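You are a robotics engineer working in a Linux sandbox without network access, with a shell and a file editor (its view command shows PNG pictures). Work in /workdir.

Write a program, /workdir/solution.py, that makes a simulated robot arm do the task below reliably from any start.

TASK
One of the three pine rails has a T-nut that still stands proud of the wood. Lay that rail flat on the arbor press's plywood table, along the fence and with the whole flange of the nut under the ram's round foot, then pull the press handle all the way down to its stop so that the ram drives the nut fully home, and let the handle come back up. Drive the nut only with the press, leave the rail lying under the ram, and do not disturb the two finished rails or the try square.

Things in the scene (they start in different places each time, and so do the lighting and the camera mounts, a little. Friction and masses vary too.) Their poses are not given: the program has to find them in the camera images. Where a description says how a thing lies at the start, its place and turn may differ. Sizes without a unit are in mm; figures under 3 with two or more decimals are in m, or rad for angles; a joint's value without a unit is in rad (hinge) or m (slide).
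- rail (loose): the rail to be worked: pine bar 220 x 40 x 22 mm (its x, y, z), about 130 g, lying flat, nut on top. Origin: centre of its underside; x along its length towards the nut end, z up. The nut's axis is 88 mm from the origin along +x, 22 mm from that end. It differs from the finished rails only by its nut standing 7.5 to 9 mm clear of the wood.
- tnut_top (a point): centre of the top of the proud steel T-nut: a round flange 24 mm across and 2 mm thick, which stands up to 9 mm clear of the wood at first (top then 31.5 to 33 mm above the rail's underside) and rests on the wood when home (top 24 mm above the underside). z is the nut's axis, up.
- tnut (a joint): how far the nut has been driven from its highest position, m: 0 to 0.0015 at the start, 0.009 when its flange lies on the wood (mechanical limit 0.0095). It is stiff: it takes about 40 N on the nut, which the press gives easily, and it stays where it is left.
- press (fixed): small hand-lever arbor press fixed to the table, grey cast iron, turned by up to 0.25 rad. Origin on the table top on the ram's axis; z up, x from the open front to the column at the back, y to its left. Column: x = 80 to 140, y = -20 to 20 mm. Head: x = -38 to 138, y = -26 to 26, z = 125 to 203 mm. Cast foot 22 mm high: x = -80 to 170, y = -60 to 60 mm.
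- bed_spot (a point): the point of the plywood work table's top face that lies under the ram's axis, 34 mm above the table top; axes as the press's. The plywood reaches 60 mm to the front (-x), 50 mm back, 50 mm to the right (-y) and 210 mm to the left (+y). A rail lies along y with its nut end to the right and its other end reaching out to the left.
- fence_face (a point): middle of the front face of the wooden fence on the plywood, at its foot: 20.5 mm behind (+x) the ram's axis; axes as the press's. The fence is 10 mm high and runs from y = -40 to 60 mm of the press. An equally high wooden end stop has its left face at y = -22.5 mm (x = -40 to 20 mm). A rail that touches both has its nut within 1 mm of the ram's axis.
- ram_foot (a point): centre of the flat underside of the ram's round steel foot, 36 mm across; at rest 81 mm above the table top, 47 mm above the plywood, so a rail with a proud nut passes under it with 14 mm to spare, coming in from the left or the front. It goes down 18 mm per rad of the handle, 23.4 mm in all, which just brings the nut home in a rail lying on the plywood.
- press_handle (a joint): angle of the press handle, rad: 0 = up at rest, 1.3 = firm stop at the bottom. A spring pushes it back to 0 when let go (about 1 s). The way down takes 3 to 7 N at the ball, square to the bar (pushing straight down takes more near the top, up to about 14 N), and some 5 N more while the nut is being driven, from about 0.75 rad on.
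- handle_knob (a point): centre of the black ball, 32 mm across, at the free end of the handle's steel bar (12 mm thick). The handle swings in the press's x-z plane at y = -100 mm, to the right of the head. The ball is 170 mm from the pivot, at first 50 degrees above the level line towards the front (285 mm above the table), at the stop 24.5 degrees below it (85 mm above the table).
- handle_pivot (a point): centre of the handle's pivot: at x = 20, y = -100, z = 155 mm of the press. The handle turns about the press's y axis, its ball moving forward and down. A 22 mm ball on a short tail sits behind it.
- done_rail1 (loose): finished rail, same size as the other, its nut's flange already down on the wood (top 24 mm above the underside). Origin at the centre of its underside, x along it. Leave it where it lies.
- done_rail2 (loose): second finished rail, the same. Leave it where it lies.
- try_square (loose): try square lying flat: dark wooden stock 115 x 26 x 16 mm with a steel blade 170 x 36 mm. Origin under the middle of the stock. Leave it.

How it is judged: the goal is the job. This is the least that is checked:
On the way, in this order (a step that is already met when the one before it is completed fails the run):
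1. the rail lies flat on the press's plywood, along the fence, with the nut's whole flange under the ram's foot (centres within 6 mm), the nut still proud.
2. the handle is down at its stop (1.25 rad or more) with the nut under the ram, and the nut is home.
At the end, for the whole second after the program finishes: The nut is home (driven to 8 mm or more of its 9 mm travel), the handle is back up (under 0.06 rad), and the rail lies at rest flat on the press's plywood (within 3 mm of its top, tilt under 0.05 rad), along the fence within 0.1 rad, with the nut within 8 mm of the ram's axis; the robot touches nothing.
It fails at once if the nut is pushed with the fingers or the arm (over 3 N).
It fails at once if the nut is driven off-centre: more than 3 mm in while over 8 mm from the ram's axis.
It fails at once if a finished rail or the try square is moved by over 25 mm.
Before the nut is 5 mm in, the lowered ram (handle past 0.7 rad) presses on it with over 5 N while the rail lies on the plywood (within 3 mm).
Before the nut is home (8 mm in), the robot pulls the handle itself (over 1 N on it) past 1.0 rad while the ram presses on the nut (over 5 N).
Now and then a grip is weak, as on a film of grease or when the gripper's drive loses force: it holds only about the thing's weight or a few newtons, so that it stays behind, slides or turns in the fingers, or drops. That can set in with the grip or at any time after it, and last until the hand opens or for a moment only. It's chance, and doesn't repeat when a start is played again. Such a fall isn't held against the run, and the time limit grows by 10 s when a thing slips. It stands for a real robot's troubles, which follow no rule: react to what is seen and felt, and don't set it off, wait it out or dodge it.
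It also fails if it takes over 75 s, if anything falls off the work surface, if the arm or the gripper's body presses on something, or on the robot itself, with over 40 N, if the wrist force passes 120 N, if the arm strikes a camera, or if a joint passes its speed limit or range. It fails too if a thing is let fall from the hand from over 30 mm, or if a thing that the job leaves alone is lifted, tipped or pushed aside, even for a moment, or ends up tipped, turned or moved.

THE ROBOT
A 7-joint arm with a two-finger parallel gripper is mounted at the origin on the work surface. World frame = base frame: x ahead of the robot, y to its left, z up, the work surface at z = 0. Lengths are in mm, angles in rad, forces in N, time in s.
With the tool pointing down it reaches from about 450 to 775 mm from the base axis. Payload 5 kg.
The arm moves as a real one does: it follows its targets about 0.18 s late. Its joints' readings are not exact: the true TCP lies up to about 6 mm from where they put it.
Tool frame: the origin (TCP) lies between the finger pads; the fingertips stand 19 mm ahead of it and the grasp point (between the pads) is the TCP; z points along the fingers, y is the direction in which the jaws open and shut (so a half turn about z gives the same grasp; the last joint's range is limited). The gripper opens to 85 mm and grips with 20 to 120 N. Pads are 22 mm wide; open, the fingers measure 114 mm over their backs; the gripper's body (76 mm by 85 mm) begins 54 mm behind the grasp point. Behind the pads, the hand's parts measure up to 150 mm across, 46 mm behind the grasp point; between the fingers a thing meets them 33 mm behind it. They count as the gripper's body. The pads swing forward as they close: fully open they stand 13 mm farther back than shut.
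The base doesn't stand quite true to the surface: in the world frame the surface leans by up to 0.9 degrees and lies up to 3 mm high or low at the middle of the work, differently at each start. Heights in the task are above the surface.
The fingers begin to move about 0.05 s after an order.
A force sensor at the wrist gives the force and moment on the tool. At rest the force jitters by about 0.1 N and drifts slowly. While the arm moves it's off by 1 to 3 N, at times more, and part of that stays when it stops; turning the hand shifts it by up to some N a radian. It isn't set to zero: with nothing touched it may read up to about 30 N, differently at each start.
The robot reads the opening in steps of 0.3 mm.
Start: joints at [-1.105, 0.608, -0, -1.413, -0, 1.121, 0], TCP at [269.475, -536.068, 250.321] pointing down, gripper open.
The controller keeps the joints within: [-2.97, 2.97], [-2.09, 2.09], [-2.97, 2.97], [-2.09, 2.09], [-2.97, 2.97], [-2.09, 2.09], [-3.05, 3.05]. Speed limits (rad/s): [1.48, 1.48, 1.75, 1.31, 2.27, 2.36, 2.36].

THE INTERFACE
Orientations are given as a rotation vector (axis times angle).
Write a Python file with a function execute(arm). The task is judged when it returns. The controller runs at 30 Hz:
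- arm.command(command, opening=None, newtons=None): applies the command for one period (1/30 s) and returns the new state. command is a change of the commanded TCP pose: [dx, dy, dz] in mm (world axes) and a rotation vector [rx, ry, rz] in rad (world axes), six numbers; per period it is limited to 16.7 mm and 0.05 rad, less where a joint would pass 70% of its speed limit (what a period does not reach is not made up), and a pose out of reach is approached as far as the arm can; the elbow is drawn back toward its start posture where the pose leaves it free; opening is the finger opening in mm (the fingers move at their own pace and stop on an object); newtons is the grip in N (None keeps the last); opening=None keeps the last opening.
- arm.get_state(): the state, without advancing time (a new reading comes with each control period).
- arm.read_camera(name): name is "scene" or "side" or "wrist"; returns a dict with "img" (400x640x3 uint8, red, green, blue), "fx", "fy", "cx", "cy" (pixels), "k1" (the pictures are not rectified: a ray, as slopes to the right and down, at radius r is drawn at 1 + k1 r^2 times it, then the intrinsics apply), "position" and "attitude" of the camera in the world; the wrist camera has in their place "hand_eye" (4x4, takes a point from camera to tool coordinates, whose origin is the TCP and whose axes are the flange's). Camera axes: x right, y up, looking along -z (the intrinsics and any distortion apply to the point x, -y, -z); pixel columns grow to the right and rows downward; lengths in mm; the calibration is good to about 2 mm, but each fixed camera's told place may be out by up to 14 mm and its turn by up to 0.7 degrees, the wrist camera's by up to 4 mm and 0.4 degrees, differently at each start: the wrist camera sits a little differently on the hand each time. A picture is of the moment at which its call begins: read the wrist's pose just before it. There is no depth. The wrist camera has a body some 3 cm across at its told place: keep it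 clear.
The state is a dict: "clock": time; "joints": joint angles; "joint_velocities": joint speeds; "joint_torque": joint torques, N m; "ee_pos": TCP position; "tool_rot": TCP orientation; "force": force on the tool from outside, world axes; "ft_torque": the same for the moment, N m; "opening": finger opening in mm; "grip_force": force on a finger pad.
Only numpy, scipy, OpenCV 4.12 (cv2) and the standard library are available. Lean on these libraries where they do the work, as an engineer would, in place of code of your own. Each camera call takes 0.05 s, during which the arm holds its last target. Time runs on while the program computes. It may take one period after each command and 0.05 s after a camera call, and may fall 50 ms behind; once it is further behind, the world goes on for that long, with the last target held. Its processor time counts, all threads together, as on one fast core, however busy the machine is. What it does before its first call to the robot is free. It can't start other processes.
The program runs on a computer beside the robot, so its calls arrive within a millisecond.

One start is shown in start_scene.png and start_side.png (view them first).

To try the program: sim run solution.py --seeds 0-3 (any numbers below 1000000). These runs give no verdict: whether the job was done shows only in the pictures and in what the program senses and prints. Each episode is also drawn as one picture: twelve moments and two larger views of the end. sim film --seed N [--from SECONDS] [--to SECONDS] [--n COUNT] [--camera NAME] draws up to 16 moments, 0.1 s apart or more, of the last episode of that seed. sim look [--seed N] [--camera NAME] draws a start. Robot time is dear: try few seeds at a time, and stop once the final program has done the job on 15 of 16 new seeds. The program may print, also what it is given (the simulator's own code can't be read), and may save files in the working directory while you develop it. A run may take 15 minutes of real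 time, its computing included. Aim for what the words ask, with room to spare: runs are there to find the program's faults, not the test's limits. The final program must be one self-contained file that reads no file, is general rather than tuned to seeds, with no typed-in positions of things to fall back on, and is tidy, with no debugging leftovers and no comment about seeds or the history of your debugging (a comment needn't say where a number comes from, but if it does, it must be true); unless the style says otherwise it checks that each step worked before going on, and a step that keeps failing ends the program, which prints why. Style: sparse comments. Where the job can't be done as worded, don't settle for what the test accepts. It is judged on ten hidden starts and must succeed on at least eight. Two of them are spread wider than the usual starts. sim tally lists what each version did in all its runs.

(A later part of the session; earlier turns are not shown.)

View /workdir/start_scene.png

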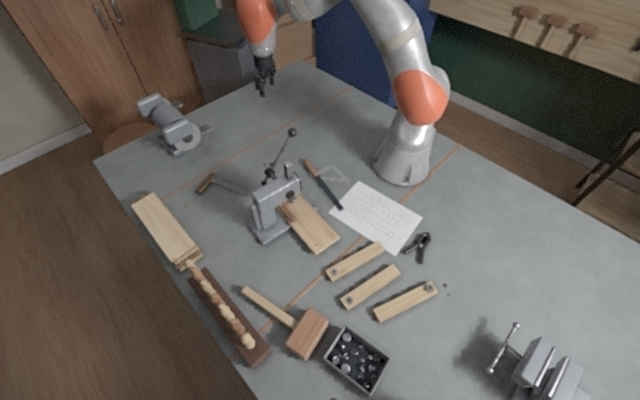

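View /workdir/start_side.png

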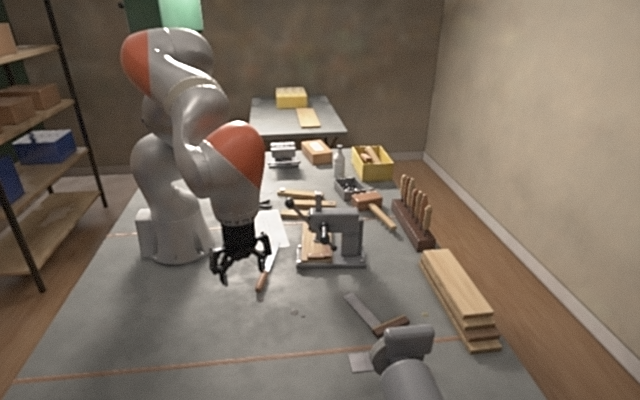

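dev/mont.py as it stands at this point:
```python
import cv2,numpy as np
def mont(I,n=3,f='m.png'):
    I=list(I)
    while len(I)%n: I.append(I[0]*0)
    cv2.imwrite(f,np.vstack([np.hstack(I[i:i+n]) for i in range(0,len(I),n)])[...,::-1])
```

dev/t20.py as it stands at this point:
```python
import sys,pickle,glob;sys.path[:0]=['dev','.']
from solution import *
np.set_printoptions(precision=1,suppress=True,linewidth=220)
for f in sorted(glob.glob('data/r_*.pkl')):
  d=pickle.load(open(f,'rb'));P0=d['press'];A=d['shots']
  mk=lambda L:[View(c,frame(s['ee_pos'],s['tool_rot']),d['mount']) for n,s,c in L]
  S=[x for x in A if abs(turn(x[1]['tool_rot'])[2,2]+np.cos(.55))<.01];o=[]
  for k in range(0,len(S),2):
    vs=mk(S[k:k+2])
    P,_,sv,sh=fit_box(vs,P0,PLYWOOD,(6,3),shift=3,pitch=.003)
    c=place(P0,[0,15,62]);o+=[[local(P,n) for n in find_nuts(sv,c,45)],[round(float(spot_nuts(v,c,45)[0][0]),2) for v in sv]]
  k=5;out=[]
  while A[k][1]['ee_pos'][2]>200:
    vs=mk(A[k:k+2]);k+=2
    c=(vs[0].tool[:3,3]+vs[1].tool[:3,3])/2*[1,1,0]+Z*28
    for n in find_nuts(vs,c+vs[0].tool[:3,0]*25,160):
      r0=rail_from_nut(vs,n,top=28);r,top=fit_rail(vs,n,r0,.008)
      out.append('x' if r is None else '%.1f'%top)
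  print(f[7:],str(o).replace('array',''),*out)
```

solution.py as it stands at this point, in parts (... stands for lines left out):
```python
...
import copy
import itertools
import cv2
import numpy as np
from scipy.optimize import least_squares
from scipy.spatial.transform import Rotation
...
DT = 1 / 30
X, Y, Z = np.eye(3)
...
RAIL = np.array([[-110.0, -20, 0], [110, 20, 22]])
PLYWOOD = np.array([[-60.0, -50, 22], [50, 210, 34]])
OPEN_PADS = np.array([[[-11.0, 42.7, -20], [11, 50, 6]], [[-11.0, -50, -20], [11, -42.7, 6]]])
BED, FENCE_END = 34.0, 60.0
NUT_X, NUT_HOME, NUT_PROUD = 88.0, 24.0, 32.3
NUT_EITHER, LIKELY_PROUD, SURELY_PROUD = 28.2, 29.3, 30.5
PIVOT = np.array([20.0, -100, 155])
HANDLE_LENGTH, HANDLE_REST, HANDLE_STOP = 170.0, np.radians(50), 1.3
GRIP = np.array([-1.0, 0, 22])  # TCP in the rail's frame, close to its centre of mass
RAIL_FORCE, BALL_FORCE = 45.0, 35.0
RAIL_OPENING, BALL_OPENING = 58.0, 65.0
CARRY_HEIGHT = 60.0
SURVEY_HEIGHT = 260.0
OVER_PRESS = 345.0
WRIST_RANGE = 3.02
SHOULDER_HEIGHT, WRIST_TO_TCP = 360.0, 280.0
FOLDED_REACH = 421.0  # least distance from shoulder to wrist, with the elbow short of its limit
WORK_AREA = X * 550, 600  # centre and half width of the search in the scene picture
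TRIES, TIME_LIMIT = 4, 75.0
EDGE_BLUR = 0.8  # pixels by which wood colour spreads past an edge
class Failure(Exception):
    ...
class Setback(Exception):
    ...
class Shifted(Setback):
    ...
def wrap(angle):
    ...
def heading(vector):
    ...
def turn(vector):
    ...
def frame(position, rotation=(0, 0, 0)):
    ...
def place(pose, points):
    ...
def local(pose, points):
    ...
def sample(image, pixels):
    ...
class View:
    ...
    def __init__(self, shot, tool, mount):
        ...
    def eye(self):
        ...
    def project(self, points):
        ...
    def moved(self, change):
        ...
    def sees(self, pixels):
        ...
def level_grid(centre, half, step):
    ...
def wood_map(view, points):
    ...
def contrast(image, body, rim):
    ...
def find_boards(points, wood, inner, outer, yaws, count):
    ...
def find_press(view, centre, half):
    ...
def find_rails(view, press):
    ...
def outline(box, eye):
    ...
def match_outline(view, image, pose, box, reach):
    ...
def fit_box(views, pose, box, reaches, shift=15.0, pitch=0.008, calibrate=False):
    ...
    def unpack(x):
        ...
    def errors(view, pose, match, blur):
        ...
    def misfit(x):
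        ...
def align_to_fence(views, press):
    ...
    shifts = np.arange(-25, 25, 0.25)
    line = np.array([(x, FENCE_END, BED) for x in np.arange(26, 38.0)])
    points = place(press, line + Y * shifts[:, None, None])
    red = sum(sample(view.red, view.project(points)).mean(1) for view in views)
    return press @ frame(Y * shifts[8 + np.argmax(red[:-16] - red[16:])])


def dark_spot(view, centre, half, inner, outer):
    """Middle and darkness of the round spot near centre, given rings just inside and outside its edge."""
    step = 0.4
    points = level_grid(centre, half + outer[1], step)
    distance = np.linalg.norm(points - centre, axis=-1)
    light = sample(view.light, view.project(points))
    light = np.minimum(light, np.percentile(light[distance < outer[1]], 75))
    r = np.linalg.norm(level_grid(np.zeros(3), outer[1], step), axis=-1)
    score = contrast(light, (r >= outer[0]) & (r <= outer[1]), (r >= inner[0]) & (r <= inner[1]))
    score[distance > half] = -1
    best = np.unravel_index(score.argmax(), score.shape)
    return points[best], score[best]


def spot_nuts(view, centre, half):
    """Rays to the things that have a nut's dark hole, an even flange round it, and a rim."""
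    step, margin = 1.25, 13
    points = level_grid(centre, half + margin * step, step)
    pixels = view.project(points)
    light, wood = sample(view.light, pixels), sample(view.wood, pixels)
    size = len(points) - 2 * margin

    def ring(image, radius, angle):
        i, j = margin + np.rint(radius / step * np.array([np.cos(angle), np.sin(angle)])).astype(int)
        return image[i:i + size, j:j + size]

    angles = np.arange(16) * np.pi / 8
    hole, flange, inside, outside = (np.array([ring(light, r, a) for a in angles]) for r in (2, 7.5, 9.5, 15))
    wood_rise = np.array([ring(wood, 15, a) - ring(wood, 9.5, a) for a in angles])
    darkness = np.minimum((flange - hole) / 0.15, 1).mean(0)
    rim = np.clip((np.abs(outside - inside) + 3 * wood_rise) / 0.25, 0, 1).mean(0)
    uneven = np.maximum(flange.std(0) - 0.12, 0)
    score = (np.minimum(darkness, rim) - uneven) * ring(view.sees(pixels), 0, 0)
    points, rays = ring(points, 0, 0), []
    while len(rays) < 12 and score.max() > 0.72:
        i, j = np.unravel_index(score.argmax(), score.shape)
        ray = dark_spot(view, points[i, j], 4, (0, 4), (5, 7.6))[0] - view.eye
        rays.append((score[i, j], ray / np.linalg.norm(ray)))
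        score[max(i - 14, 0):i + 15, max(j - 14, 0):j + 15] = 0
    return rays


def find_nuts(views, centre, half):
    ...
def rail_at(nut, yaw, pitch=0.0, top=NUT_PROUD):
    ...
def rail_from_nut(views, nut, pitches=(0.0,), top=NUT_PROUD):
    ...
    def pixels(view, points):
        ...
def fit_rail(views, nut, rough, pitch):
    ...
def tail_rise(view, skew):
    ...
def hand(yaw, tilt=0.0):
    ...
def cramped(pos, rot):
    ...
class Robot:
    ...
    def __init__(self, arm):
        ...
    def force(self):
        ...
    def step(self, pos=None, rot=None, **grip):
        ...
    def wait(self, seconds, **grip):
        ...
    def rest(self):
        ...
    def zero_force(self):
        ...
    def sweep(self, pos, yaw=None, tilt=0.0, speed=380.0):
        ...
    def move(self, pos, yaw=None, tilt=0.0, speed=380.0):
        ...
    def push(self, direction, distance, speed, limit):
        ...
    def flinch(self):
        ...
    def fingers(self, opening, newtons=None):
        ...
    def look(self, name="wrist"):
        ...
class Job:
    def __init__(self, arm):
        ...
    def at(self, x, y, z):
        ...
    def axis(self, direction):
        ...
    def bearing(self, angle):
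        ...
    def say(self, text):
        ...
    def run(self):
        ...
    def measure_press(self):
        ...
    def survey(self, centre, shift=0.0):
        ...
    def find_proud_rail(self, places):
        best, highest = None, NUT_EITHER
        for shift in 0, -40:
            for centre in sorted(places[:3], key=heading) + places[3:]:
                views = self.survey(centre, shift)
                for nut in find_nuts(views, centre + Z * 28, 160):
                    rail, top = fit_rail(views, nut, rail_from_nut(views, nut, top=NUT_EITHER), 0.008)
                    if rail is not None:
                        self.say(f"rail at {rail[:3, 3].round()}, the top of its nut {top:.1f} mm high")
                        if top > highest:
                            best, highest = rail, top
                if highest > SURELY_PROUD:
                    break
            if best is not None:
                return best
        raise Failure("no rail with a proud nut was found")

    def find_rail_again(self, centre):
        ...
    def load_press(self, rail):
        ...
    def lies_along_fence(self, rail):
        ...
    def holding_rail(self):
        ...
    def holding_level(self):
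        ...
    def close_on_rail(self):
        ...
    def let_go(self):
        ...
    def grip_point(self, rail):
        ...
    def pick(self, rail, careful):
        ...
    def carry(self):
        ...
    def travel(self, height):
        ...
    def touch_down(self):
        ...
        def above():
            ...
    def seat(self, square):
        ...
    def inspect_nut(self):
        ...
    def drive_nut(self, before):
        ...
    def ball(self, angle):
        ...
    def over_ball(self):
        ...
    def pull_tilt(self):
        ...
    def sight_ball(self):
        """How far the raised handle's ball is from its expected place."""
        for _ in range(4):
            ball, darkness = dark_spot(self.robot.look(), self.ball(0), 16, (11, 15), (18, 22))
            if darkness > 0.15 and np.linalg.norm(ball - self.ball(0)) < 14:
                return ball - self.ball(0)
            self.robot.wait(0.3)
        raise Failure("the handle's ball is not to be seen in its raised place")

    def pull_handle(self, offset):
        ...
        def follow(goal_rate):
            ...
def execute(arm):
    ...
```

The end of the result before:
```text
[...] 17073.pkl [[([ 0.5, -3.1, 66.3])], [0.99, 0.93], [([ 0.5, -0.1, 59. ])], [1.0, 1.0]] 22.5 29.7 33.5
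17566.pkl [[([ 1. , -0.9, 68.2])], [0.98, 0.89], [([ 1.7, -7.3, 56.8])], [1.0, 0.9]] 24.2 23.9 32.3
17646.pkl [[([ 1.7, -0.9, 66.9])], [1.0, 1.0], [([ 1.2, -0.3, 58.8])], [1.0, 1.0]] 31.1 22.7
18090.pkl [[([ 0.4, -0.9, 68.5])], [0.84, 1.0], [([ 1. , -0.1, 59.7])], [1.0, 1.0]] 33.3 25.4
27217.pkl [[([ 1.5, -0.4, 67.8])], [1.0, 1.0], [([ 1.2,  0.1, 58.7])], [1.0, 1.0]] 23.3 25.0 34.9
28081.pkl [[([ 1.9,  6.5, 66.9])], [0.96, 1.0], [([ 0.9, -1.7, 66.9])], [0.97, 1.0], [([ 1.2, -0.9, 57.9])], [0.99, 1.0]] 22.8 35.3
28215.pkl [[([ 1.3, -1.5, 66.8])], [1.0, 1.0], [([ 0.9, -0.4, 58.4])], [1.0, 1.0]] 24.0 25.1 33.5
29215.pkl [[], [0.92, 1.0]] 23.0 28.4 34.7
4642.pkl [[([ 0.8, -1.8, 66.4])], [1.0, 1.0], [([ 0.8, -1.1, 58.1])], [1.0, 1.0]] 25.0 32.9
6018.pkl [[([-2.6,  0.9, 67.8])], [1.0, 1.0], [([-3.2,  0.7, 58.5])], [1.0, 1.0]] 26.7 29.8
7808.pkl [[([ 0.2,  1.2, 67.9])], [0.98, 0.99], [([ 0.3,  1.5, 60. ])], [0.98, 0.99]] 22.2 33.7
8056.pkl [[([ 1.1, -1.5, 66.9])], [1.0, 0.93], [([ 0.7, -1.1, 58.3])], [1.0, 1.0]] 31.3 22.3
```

```bash
cd /workdir; cat > dev/t21.py <<'E'
import sys,pickle,glob;sys.path[:0]=['dev','.']
import solution
from solution import *
from mont import *
np.set_printoptions(precision=1,suppress=True,linewidth=220)
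d=pickle.load(open('data/r_17566.pkl','rb'));P0=d['press']
n,s,c=d['shots'][-1];v=View(c,frame(s['ee_pos'],s['tool_rot']),d['mount'])
ds=solution.dark_spot;L=[]
def spy(*a):
    r=ds(*a);L.append((a[1],r[0]));print(local(P0,a[1]),local(P0,r[0]),r[1]);return r
solution.dark_spot=spy
spot_nuts(v,place(P0,[0,15,62]),45)
o=v.project(place(P0,[0,0,58])).astype(int)-[30,20]
im=cv2.resize(np.clip(c['img'][o[1]:o[1]+40,o[0]:o[0]+60]*1.6,0,255).astype('u1'),None,fx=16,fy=16,interpolation=0)
for a,b in L:
  for p,col in((a,(255,0,0)),(b,(0,255,0))): cv2.circle(im,tuple(((v.project(p)-o+.5)*16).astype(int)),5,col,-1)
mont([im],1)
E
python3 dev/t21.py
```

View /workdir/m.png

```text
[ 1.5  0.1 62.2] [ 2.2 -3.1 62.3] 0.19263998
```

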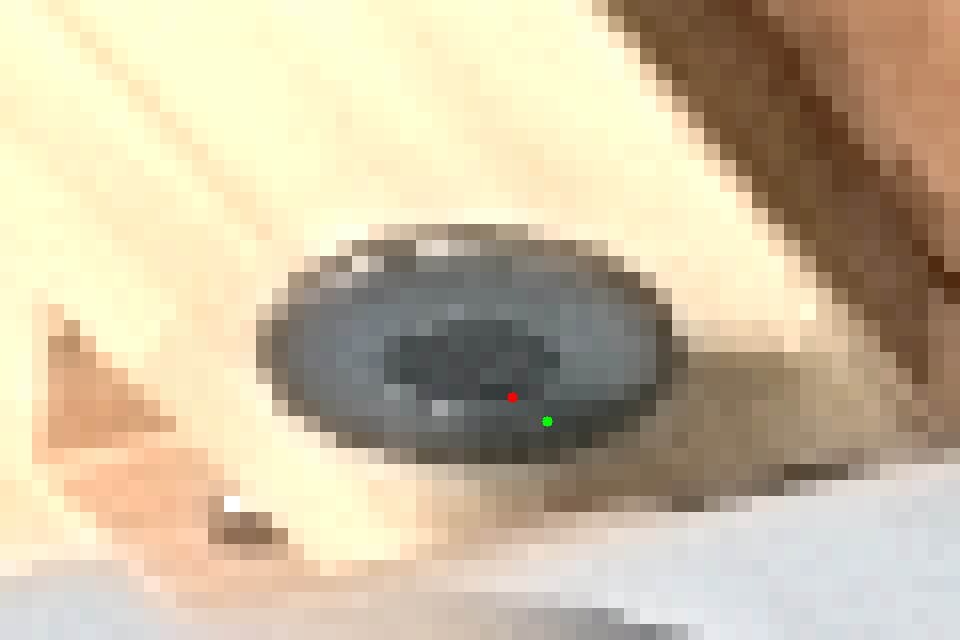

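```bash
cd /workdir; cp solution.py dev/v3.py; python3 - <<'E'
exec(open('dev/ed.py').read())
sub('''def spot_nuts''','''def centre_nut(view, guess):
    """The point near guess on which the edges of the hole and of the flange are best centred."""
    points = level_grid(guess, 6, 0.4).reshape(-1, 3)
    angles = np.arange(24) * np.pi / 12
    rings = np.c_[np.cos(angles), np.sin(angles), 0 * angles][:, None] * np.array([3, 6, 10.6, 13.4])[:, None]
    pixels = view.project(points[:, None, None] + rings)
    light, wood = sample(view.light, pixels), sample(view.wood, pixels)
    hole = light[..., 1] - light[..., 0]
    rim = np.abs(light[..., 3] - light[..., 2]) + 3 * (wood[..., 3] - wood[..., 2])
    return points[(np.tanh(hole / 0.5) + np.tanh(rim / 0.7)).sum(1).argmax()]


def spot_nuts''')
sub('dark_spot(view, points[i, j], 4, (0, 4), (5, 7.6))[0]','centre_nut(view, points[i, j])')
save()
E
python3 dev/t20.py
```

```text
11636.pkl [[([ 0.8, -1.9, 66. ])], [1.0, 0.95], [([ 0.7, -1.3, 57.4])], [1.0, 1.0]] 24.7 30.4 22.4
11920.pkl [[([ 1. , -0.7, 68. ])], [0.93, 1.0], [([ 1.2,  0.6, 59. ])], [1.0, 1.0]] 22.9 33.6
12461.pkl [[([ 1.6,  1.4, 68.1])], [0.98, 1.0], [([ 1.5,  1.1, 58.8])], [0.99, 1.0]] 25.1 31.8
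13557.pkl [[([ 0.8,  1.1, 65.6])], [1.0, 1.0], [([ 0.5,  0.8, 56.8])], [1.0, 1.0]] 33.4 23.1
13777.pkl [[([ 0.7, -0.4, 67.8])], [1.0, 1.0], [([ 0.7, -0.5, 58. ])], [1.0, 1.0]] 27.1 24.5 23.8 25.3 33.3
14161.pkl [[([ 1.8,  1.3, 67.1])], [1.0, 1.0], [([ 1.6,  0.5, 58. ])], [1.0, 1.0]] 30.2 22.6 23.4
14403.pkl [[([ 1.4, -1.3, 65.7])], [0.98, 1.0], [([ 1.4, -1.3, 65.8])], [0.97, 1.0]] 22.0 33.4
14465.pkl [[([ 1.2,  0.1, 66.8])], [0.93, 1.0], [([ 1.1,  0.2, 58.3])], [1.0, 1.0]] 31.7
16224.pkl [[([ 0.2, -1. , 66.9])], [1.0, 1.0], [([ 0.2,  0. , 57.9])], [1.0, 1.0]] 22.4 32.6
16627.pkl [[([ 0.7, -1.4, 66.8])], [1.0, 1.0], [([ 0.7, -0.8, 58.4])], [1.0, 1.0]] 23.3 27.0 24.2 32.9 23.4
17073.pkl [[([ 0.2, -0.7, 67.3])], [0.99, 0.93], [([ 0.4,  0.3, 58.9])], [1.0, 1.0]] 21.9 29.0 32.9
17566.pkl [[([ 0.8,  0.5, 68.8])], [0.98, 0.89], [([ 0.9,  0.5, 59. ])], [1.0, 0.9]] 24.0 23.9 31.2
17646.pkl [[([ 1.3, -1. , 66.9])], [1.0, 1.0], [([ 1.2,  0.1, 58.8])], [1.0, 1.0]] 31.5 22.0
18090.pkl [[([ 0.5,  0.3, 69.1])], [0.84, 1.0], [([ 0.9,  0.3, 59.7])], [1.0, 1.0]] 32.5 26.5
27217.pkl [[([ 1.2, -0.9, 67.4])], [1.0, 1.0], [([ 1.3, -0.2, 58.3])], [1.0, 1.0]] 22.9 24.8 34.5
28081.pkl [[([ 1.6,  6.2, 66.5])], [0.96, 1.0], [([ 0.9, -0.8, 67.1])], [0.97, 1.0], [([ 0.7, -0.5, 57.9])], [0.99, 1.0]] 21.7 34.2
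28215.pkl [[([ 1. , -0. , 67.4])], [1.0, 1.0], [([ 0.8, -0.2, 58. ])], [1.0, 1.0]] 24.6 24.6 33.1
29215.pkl [[], [0.92, 1.0]] 22.7 27.5 34.0
4642.pkl [[([ 0.7, -1.2, 66.8])], [1.0, 1.0], [([ 0.5, -1.5, 57.8])], [1.0, 1.0]] 25.2 32.6
6018.pkl [[([-3. ,  1. , 67.8])], [1.0, 1.0], [([-3.1,  1.3, 58.5])], [1.0, 1.0]] 26.2 29.8
7808.pkl [[([ 0.2,  0.3, 67.5])], [0.98, 0.99], [([ 0.1,  0.5, 59.1])], [0.98, 0.99]] 22.0 32.6
8056.pkl [[([ 1. , -1.2, 67. ])], [1.0, 0.93], [([ 1.1, -0.3, 58.5])], [1.0, 1.0]] 30.5 22.6
```

```bash
cd /workdir; sed -i 's|(np.tanh(hole / 0.5) + np.tanh(rim / 0.7))|(3 * hole + np.tanh(rim / 0.7))|' solution.py; python3 dev/t20.py
```

```text
11636.pkl [[([ 0.8, -1.6, 66.3])], [1.0, 0.95], [([ 0.6, -0.7, 57.9])], [1.0, 1.0]] 24.1 31.8 23.8
11920.pkl [[([ 1. , -0.7, 68. ])], [0.93, 1.0], [([ 1.2,  0.2, 59. ])], [1.0, 1.0]] 23.8 34.3
12461.pkl [[([ 1.8,  3. , 68.9])], [0.98, 1.0], [([ 1.5,  1. , 58.9])], [0.99, 1.0]] 25.1 31.8
13557.pkl [[([ 0.9,  1.4, 65.7])], [1.0, 1.0], [([ 0.5,  0.8, 56.8])], [1.0, 1.0]] 33.0 23.8
13777.pkl [[([ 0.7, -0.5, 67.7])], [1.0, 1.0], [([ 0.8, -1. , 58. ])], [1.0, 1.0]] 25.4 24.7 24.2 26.0 34.2
14161.pkl [[([ 1.8,  1.3, 67.1])], [1.0, 1.0], [([ 1.5,  1.2, 58.5])], [1.0, 1.0]] 30.7 22.7 24.6
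14403.pkl [[([ 1.3, -0.9, 65.8])], [0.98, 1.0], [([ 1.4, -1.3, 65.8])], [0.97, 1.0]] 22.3 33.4
14465.pkl [[([ 1.2,  0.1, 66.8])], [0.93, 1.0], [([ 0.8, -0.5, 58. ])], [1.0, 1.0]] 32.9
16224.pkl [[([ 0.5, -0.3, 67.2])], [1.0, 1.0], [([ 0.2, -0.4, 57.9])], [1.0, 1.0]] 23.3 32.7
16627.pkl [[([ 0.6, -1.2, 67.1])], [1.0, 1.0], [([ 0.7, -0.5, 58.7])], [1.0, 1.0]] 24.6 26.3 24.1 32.2 24.0
17073.pkl [[([ 0.3, -1.4, 66.9])], [0.99, 0.93], [([ 0.4,  0.3, 59. ])], [1.0, 1.0]] 22.5 29.0 32.8
17566.pkl [[([ 0.9, -0.5, 68.3])], [0.98, 0.89], [([ 0.9,  0.5, 59. ])], [1.0, 0.9]] 24.0 23.9 32.3
17646.pkl [[([ 1.3, -1. , 66.9])], [1.0, 1.0], [([ 1.2, -0.2, 58.7])], [1.0, 1.0]] 31.1 22.8
18090.pkl [[([ 0.6, -0.3, 68.7])], [0.84, 1.0], [([ 0.9,  0.4, 59.9])], [1.0, 1.0]] 32.2 25.4
27217.pkl [[([ 1.5, -0.2, 67.8])], [1.0, 1.0], [([ 1.2,  0.1, 58.7])], [1.0, 1.0]] 22.9 25.3 34.5
28081.pkl [[([ 1.9,  6.9, 66.9])], [0.96, 1.0], [([ 1.2, -0.8, 67.1])], [0.97, 1.0], [([ 1.1, -0.2, 58.3])], [0.99, 1.0]] 22.5 35.3
28215.pkl [[([ 1.1, -0.5, 67.3])], [1.0, 1.0], [([ 0.9, -0.6, 58. ])], [1.0, 1.0]] 23.9 25.1 33.1
29215.pkl [[], [0.92, 1.0]] 23.3 28.3 34.0
4642.pkl [[([ 0.4, -1.9, 66.4])], [1.0, 1.0], [([ 0.4, -1.2, 58.1])], [1.0, 1.0]] 25.9 32.9
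6018.pkl [[([-2.7,  1.6, 68.2])], [1.0, 1.0], [([-3.2,  0.7, 58.5])], [1.0, 1.0]] 27.0 29.8
7808.pkl [[([ 0.6,  1.2, 67.9])], [0.98, 0.99], [([ 0. ,  1.2, 59.5])], [0.98, 0.99]] 22.0 34.2
8056.pkl [[([ 1. , -1.2, 67. ])], [1.0, 0.93], [([ 1.1, -0.4, 58.8])], [1.0, 1.0]] 31.3 22.0
```

```bash
cd /workdir; python3 - <<'E'
exec(open('dev/ed.py').read())
sub('def dark_spot(view, centre, half, inner, outer):','def find_ball(view, centre):')
sub('''"""Middle and darkness of the round spot near centre, given rings just inside and outside its edge."""
    step = 0.4''','''"""Middle and darkness of the black ball near centre, from rings just inside and outside its edge."""
    step, half, inner, outer = 0.4, 16, (11, 15), (18, 22)''')
sub('dark_spot(self.robot.look(), self.ball(0), 16, (11, 15), (18, 22))','find_ball(self.robot.look(), self.ball(0))')
save()
E
grep -n dark_spot solution.py; sim run solution.py --seeds 107,102
```

```text
seed 107: ran (61.05 s, 1.0 s of it while the program computed)
  peaks (forces smoothed over 0.04 s; joint_speed as a share of its limit): {'wrist_N': 27.0, 'joint_speed': 0.7}
  printed:
      9.0 s  press at [ 495.3 -179.8   -0.7], turned 0.090
     11.9 s  rail at [398. 319.  -3.], the top of its nut 26.8 mm high
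     11.9 s  rail at [502. 211.   1.], the top of its nut 29.8 mm high
     14.1 s  rail at [400. 318.   1.], the top of its nut 23.2 mm high
     17.4 s  rail at [403. 316.  -3.], the top of its nut 25.6 mm high
     17.4 s  rail at [489. 504.  -2.], the top of its nut 23.1 mm high
     43.0 s  nut seen at [ 1.4 -1.  67.6], rail 0.016 rad to the fence
     51.5 s  handle at its stop (1.33 rad)
     59.7 s  the nut went in by 9.1 mm, its top is at [ 1.1 -0.5 58.5]
seed 102: ran (66.45 s, 0.97 s of it while the program computed)
  peaks (forces smoothed over 0.04 s; joint_speed as a share of its limit): {'wrist_N': 28.44, 'joint_speed': 0.68}
  printed:
      9.1 s  press at [ 528.1 -129.2   -3.1], turned -0.097
     11.9 s  rail at [452. 271.   2.], the top of its nut 23.8 mm high
     11.9 s  rail at [504. 400.   2.], the top of its nut 23.9 mm high
     11.9 s  rail at [576. 225.   2.], the top of its nut 31.8 mm high
     23.9 s  taking a fresh grip on the plywood
     34.1 s  nut seen at [ 0.5 51.9 67.7], rail -0.023 rad to the fence
     48.3 s  nut seen at [-0.3 -0.6 68.1], rail -0.001 rad to the fence
     56.8 s  handle at its stop (1.33 rad)
     65.1 s  the nut went in by 9.6 mm, its top is at [-0.4 -0.4 58.5]
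seed 102 drawn, picture: /workdir/pics/film_59_102.png
seed 107 drawn, picture: /workdir/pics/film_59_107.png
2 run
```

```bash
cd /workdir; python3 - <<'E'
exec(open('dev/ed.py').read())
sub('for centre in sorted(places[:3], key=heading) + places[3:]:','for count, centre in enumerate(sorted(places[:3], key=heading) + places[3:], 1):')
sub('''                if highest > SURELY_PROUD:
                    break
            if best is not None:
                return best
''','''                if highest > SURELY_PROUD or (best is not None and count >= min(3, len(places))):
                    return best
''')
save()
E
sim film --seed 102 --from 20.5 --to 31 --n 16 --camera wrist
```

```text
picture: /workdir/pics/part_2_102.png
```

View /workdir/pics/part_2_102.png

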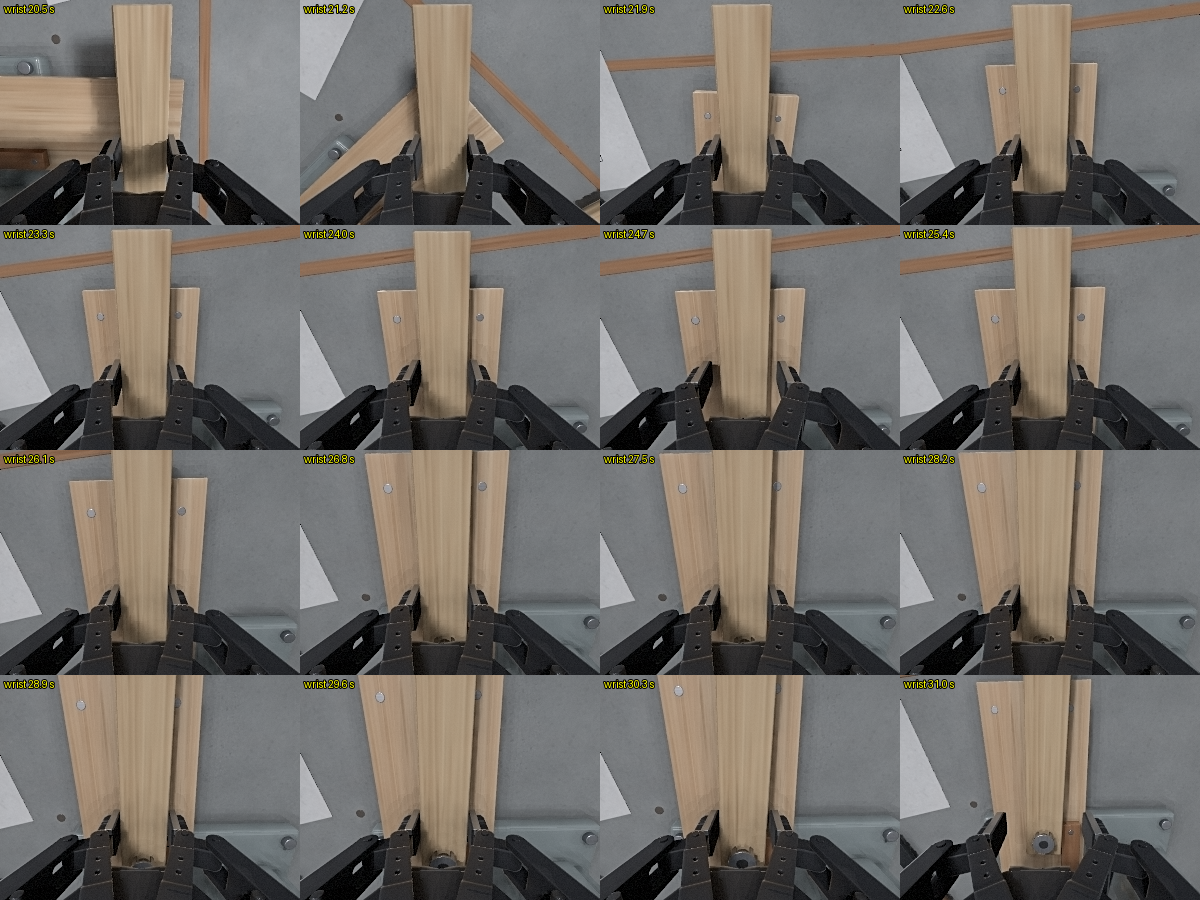

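```bash
cd /workdir; sim run solution.py --seeds 200-207 | grep -v 'rail at'
```

```text
seed 200: ran (63.24 s, 1.69 s of it while the program computed)
  peaks (forces smoothed over 0.04 s; joint_speed as a share of its limit): {'wrist_N': 27.05, 'joint_speed': 0.68}
  printed:
      9.3 s  press at [ 5.955e+02 -1.882e+02  3.000e-01], turned -0.153
     20.4 s  the rail slipped out of the fingers
     45.0 s  nut seen at [ 0.6 -0.5 67.5], rail 0.009 rad to the fence
     53.5 s  handle at its stop (1.33 rad)
     61.9 s  the nut went in by 9.2 mm, its top is at [ 0.6 -0.  58.3]
seed 201: ran (50.01 s, 1.34 s of it while the program computed)
  peaks (forces smoothed over 0.04 s; joint_speed as a share of its limit): {'wrist_N': 26.55, 'joint_speed': 0.67}
  printed:
      9.6 s  press at [ 509.5 -152.5   -5.4], turned 0.043
     31.9 s  nut seen at [ 0.1 -0.1 67.9], rail 0.004 rad to the fence
     40.4 s  handle at its stop (1.33 rad)
     48.7 s  the nut went in by 8.4 mm, its top is at [ 0.1  0.5 59.5]
seed 202: ran (53.92 s, 1.43 s of it while the program computed)
  peaks (forces smoothed over 0.04 s; joint_speed as a share of its limit): {'wrist_N': 29.56, 'joint_speed': 0.68}
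  printed:
      9.2 s  press at [ 541.2 -249.5   -5.4], turned -0.002
     35.8 s  nut seen at [ 0.5 -1.4 67.4], rail 0.008 rad to the fence
     44.2 s  handle at its stop (1.33 rad)
     52.6 s  the nut went in by 9.2 mm, its top is at [ 0.7  0.4 58.2]
seed 203: ran (52.27 s, 1.73 s of it while the program computed)
  peaks (forces smoothed over 0.04 s; joint_speed as a share of its limit): {'wrist_N': 25.99, 'joint_speed': 0.68}
  printed:
      9.3 s  press at [ 574.7 -305.     2.1], turned -0.133
     34.0 s  nut seen at [ 0.6 -0.9 68.2], rail 0.016 rad to the fence
     42.5 s  handle at its stop (1.33 rad)
     50.9 s  the nut went in by 9.6 mm, its top is at [ 0.6 -1.3 58.6]
seed 204: ran (47.53 s, 0.88 s of it while the program computed)
  peaks (forces smoothed over 0.04 s; joint_speed as a share of its limit): {'wrist_N': 25.75, 'joint_speed': 0.68}
  printed:
      8.8 s  press at [ 562.8 -249.4    0.8], turned -0.132
     29.3 s  nut seen at [ 1.3  0.2 67.5], rail 0.023 rad to the fence
     37.8 s  handle at its stop (1.33 rad)
     46.2 s  the nut went in by 8.4 mm, its top is at [ 1.5  0.7 59.2]
seed 205: ran (49.81 s, 1.29 s of it while the program computed)
  peaks (forces smoothed over 0.04 s; joint_speed as a share of its limit): {'wrist_N': 26.79, 'joint_speed': 0.68}
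  printed:
      8.8 s  press at [ 477.7 -334.6   -2.9], turned -0.132
     31.7 s  nut seen at [ 0.7  1.3 68.1], rail 0.014 rad to the fence
     40.2 s  handle at its stop (1.33 rad)
     48.5 s  the nut went in by 9.2 mm, its top is at [ 0.7  0.4 58.9]
seed 206: ran (52.56 s, 1.21 s of it while the program computed)
  peaks (forces smoothed over 0.04 s; joint_speed as a share of its limit): {'wrist_N': 25.82, 'joint_speed': 0.68}
  printed:
      9.1 s  press at [ 554.7 -279.    -0.6], turned -0.080
     34.4 s  nut seen at [ 0.6  0.2 67.6], rail 0.018 rad to the fence
     42.9 s  handle at its stop (1.33 rad)
     51.2 s  the nut went in by 8.8 mm, its top is at [ 0.9  0.3 58.8]
seed 207: ran (52.65 s, 1.27 s of it while the program computed)
  peaks (forces smoothed over 0.04 s; joint_speed as a share of its limit): {'wrist_N': 24.95, 'joint_speed': 0.68}
  printed:
      9.2 s  press at [ 533.3 -271.     2. ], turned 0.034
     34.6 s  nut seen at [ 1.2  0.7 67.5], rail 0.003 rad to the fence
     43.0 s  handle at its stop (1.32 rad)
     51.3 s  the nut went in by 8.9 mm, its top is at [ 1.1  1.  58.6]
seed 200 drawn, picture: /workdir/pics/film_67_200.png
seed 201 drawn, picture: /workdir/pics/film_67_201.png
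seed 202 drawn, picture: /workdir/pics/film_67_202.png
seed 203 drawn, picture: /workdir/pics/film_67_203.png
seed 204 drawn, picture: /workdir/pics/film_67_204.png
seed 205 drawn, picture: /workdir/pics/film_67_205.png
seed 206 drawn, picture: /workdir/pics/film_67_206.png
seed 207 drawn, picture: /workdir/pics/film_67_207.png
8 run
```

```bash
cd /workdir; sim run solution.py --seeds 208-215 | grep -v 'rail at'; sim tally | tail -8
```

```text
seed 208: ran (53.67 s, 1.43 s of it while the program computed)
  peaks (forces smoothed over 0.04 s; joint_speed as a share of its limit): {'wrist_N': 28.08, 'joint_speed': 0.68}
  printed:
      9.4 s  press at [ 579.6 -177.6   -0.9], turned 0.023
     35.5 s  nut seen at [ 0.6 -0.9 66.6], rail 0.007 rad to the fence
     44.0 s  handle at its stop (1.33 rad)
     52.3 s  the nut went in by 8.0 mm, its top is at [ 0.7 -0.5 58.7]
seed 209: ran (52.58 s, 1.25 s of it while the program computed)
  peaks (forces smoothed over 0.04 s; joint_speed as a share of its limit): {'wrist_N': 28.86, 'joint_speed': 0.69}
  printed:
      9.4 s  press at [ 619.3 -207.5   -0. ], turned -0.239
     34.3 s  nut seen at [ 1.3  1.5 68.5], rail 0.013 rad to the fence
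     42.9 s  handle at its stop (1.33 rad)
     51.2 s  the nut went in by 9.1 mm, its top is at [ 1.2  0.6 59.4]
seed 210: ran (48.64 s, 0.99 s of it while the program computed)
  peaks (forces smoothed over 0.04 s; joint_speed as a share of its limit): {'wrist_N': 25.72, 'joint_speed': 0.68}
  printed:
      9.3 s  press at [ 644.4 -117.6   -3.1], turned 0.198
     30.4 s  nut seen at [ 0.9 -1.  68.2], rail 0.015 rad to the fence
     38.9 s  handle at its stop (1.33 rad)
     47.3 s  the nut went in by 8.8 mm, its top is at [ 0.5 -0.1 59.4]
seed 211: ran (48.13 s, 1.32 s of it while the program computed)
  peaks (forces smoothed over 0.04 s; joint_speed as a share of its limit): {'wrist_N': 27.44, 'joint_speed': 0.68}
  printed:
      9.2 s  press at [ 595.6 -207.    -2.4], turned -0.136
     29.9 s  nut seen at [ 1.4 -1.8 66.7], rail 0.011 rad to the fence
     38.4 s  handle at its stop (1.33 rad)
     46.8 s  the nut went in by 9.4 mm, its top is at [ 1.3 -1.7 57.3]
seed 212: ran (50.84 s, 1.23 s of it while the program computed)
  peaks (forces smoothed over 0.04 s; joint_speed as a share of its limit): {'wrist_N': 26.43, 'joint_speed': 0.69}
  printed:
      9.4 s  press at [ 638.1 -131.7    2.3], turned -0.232
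     32.2 s  nut seen at [ 0.4 -0.7 67.5], rail 0.008 rad to the fence
     40.7 s  handle at its stop (1.33 rad)
     49.5 s  the nut went in by 8.7 mm, its top is at [ 0.7 -0.2 58.8]
seed 213: ran (58.23 s, 1.43 s of it while the program computed)
  peaks (forces smoothed over 0.04 s; joint_speed as a share of its limit): {'wrist_N': 28.12, 'joint_speed': 0.67}
  printed:
      9.6 s  press at [ 528.5 -103.    -1. ], turned -0.053
     40.1 s  nut seen at [ 1.  -0.6 68.2], rail 0.002 rad to the fence
     48.6 s  handle at its stop (1.33 rad)
     56.9 s  the nut went in by 8.9 mm, its top is at [ 1.  -0.  59.3]
seed 214: ran (47.82 s, 0.87 s of it while the program computed)
  peaks (forces smoothed over 0.04 s; joint_speed as a share of its limit): {'wrist_N': 39.3, 'joint_speed': 0.66}
  printed:
      8.7 s  press at [ 470.5 -278.7   -4.7], turned 0.203
     29.7 s  nut seen at [ 0.1 -1.5 66.6], rail -0.002 rad to the fence
     38.1 s  handle at its stop (1.33 rad)
     46.5 s  the nut went in by 8.5 mm, its top is at [ 0.3 -0.8 58.1]
seed 215: ran (56.93 s, 1.28 s of it while the program computed)
  peaks (forces smoothed over 0.04 s; joint_speed as a share of its limit): {'wrist_N': 26.55, 'joint_speed': 0.69}
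  printed:
      9.2 s  press at [ 5.318e+02 -1.703e+02  5.000e-01], turned 0.254
     38.9 s  nut seen at [ 1.5 -0.2 67. ], rail 0.016 rad to the fence
     47.3 s  handle at its stop (1.32 rad)
     55.6 s  the nut went in by 8.2 mm, its top is at [ 1.7 -0.1 58.8]
seed 208 drawn, picture: /workdir/pics/film_75_208.png
seed 209 drawn, picture: /workdir/pics/film_75_209.png
seed 210 drawn, picture: /workdir/pics/film_75_210.png
seed 211 drawn, picture: /workdir/pics/film_75_211.png
seed 212 drawn, picture: /workdir/pics/film_75_212.png
seed 213 drawn, picture: /workdir/pics/film_75_213.png
seed 214 drawn, picture: /workdir/pics/film_75_214.png
seed 215 drawn, picture: /workdir/pics/film_75_215.png
8 run
version 9, dev/run.py: 2 runs, on seeds 17-18; peak wrist force 27 N, highest fall 16 mm, largest shift of a thing to be left alone 0 mm
version 10, dev/run.py: 3 runs, on seeds 8,12,16; peak wrist force 31 N, highest fall 0 mm, largest shift of a thing to be left alone 0 mm
version 11, dev/run.py: 4 runs, on seeds 8,10,12,16; peak wrist force 31 N, highest fall 0 mm, largest shift of a thing to be left alone 0 mm
version 12, dev/run.py: 1 runs, on seeds 10; peak wrist force 26 N, highest fall 0 mm, largest shift of a thing to be left alone 0 mm
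version 13, solution.py: 8 runs, on seeds 100-107; peak wrist force 29 N, highest fall 1 mm, largest shift of a thing to be left alone 0 mm
version 14, dev/run.py: 3 runs, on seeds 100,102,107; peak wrist force 28 N, highest fall 0 mm, largest shift of a thing to be left alone 0 mm
version 15, solution.py: 2 runs, on seeds 102,107; peak wrist force 28 N, highest fall 0 mm, largest shift of a thing to be left alone 0 mm
version 16, solution.py as it stands: 16 runs, on seeds 200-215; peak wrist force 39 N, highest fall 0 mm, largest shift of a thing to be left alone 0 mm
```

```bash
cd /workdir; python3 - <<'E'
import cv2,numpy as np,glob
F=[glob.glob(f'pics/film_*_{s}.png')[0] for s in range(200,216)]
I=[cv2.imread(f) for f in F]
T=[np.hstack([i[675+0:675+400,0:400][::1],cv2.resize(i[675+200:675+400,600+220:600+420],(400,400))]) for i in I]
T=[cv2.resize(t,(500,250),interpolation=cv2.INTER_AREA) for t in T]
cv2.imwrite('m.png',np.vstack([np.hstack(T[k:k+4]) for k in range(0,16,4)]))
E
sim tally; grep -n -i -e dbg -e seed -e 'open(' solution.py; grep -n '#' solution.py; awk 'length>120' solution.py | wc -l; wc -l solution.py
```

View /workdir/m.png

```text
versions 1-4: 10 runs
version 5, dev/run.py: 6 runs, on seeds 2-7; peak wrist force 94 N, highest fall 2 mm, largest shift of a thing to be left alone 0 mm
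version 6, dev/run.py: 8 runs, on seeds 6-13; peak wrist force 117 N, highest fall 0 mm, largest shift of a thing to be left alone 0 mm
version 7, dev/run.py: 6 runs, on seeds 3,6,8,14-16; peak wrist force 37 N, highest fall 0 mm, largest shift of a thing to be left alone 0 mm
version 8, dev/run.py: 6 runs, on seeds 5,13-15,17-18; peak wrist force 113 N, highest fall 12 mm, largest shift of a thing to be left alone 0 mm
version 9, dev/run.py: 2 runs, on seeds 17-18; peak wrist force 27 N, highest fall 16 mm, largest shift of a thing to be left alone 0 mm
version 10, dev/run.py: 3 runs, on seeds 8,12,16; peak wrist force 31 N, highest fall 0 mm, largest shift of a thing to be left alone 0 mm
version 11, dev/run.py: 4 runs, on seeds 8,10,12,16; peak wrist force 31 N, highest fall 0 mm, largest shift of a thing to be left alone 0 mm
version 12, dev/run.py: 1 runs, on seeds 10; peak wrist force 26 N, highest fall 0 mm, largest shift of a thing to be left alone 0 mm
version 13, solution.py: 8 runs, on seeds 100-107; peak wrist force 29 N, highest fall 1 mm, largest shift of a thing to be left alone 0 mm
version 14, dev/run.py: 3 runs, on seeds 100,102,107; peak wrist force 28 N, highest fall 0 mm, largest shift of a thing to be left alone 0 mm
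version 15, solution.py: 2 runs, on seeds 102,107; peak wrist force 28 N, highest fall 0 mm, largest shift of a thing to be left alone 0 mm
version 16, solution.py as it stands: 16 runs, on seeds 200-215; peak wrist force 39 N, highest fall 0 mm, largest shift of a thing to be left alone 0 mm
15:# Boxes as (low corner, high corner), in the rail's, the press's and the tool's frame.
26:GRIP = np.array([-1.0, 0, 22])  # TCP in the rail's frame, close to its centre of mass
34:FOLDED_REACH = 421.0  # least distance from shoulder to wrist, with the elbow short of its limit
35:WORK_AREA = X * 550, 600  # centre and half width of the search in the scene picture
37:EDGE_BLUR = 0.8  # pixels by which wood colour spreads past an edge
505:        self.skew = 0.0  # how far the hand is turned against the rail it holds
841:            # A ball that slips rides up between the knuckles, where it must not be squeezed.
0
873 solution.py
```

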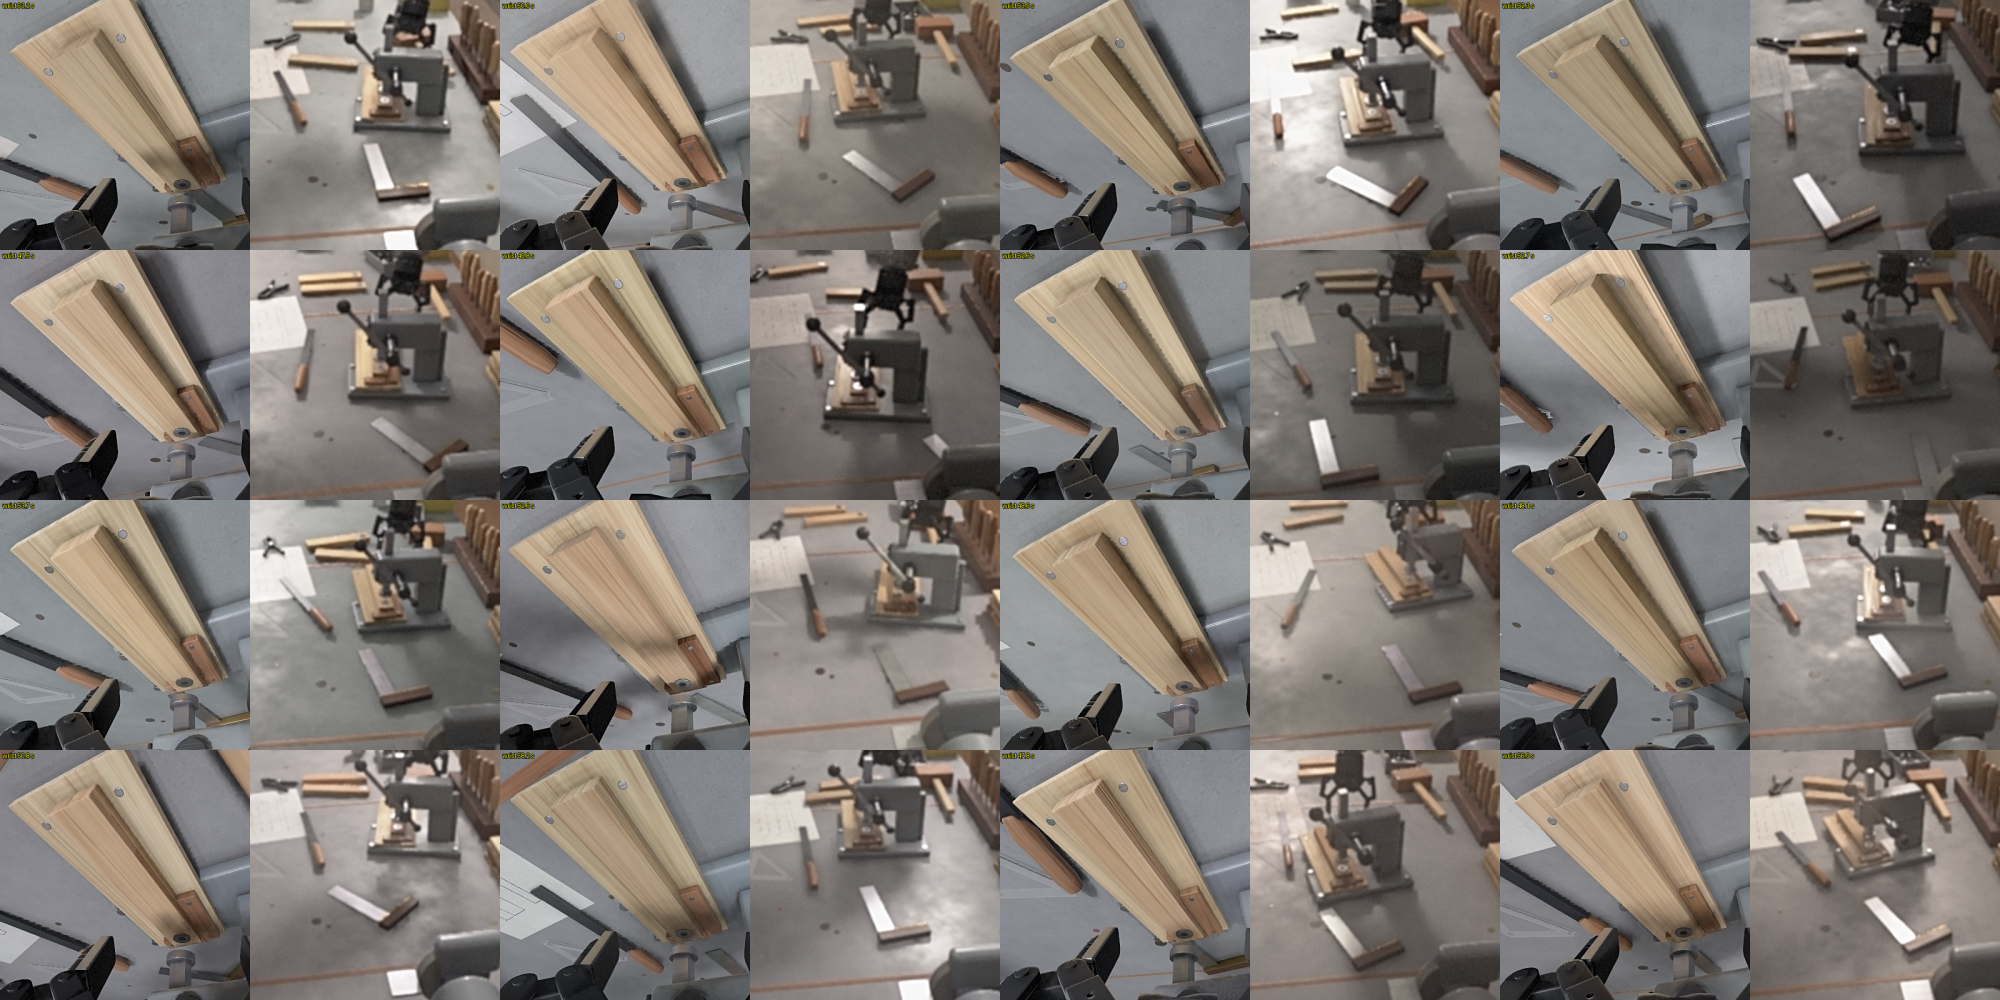

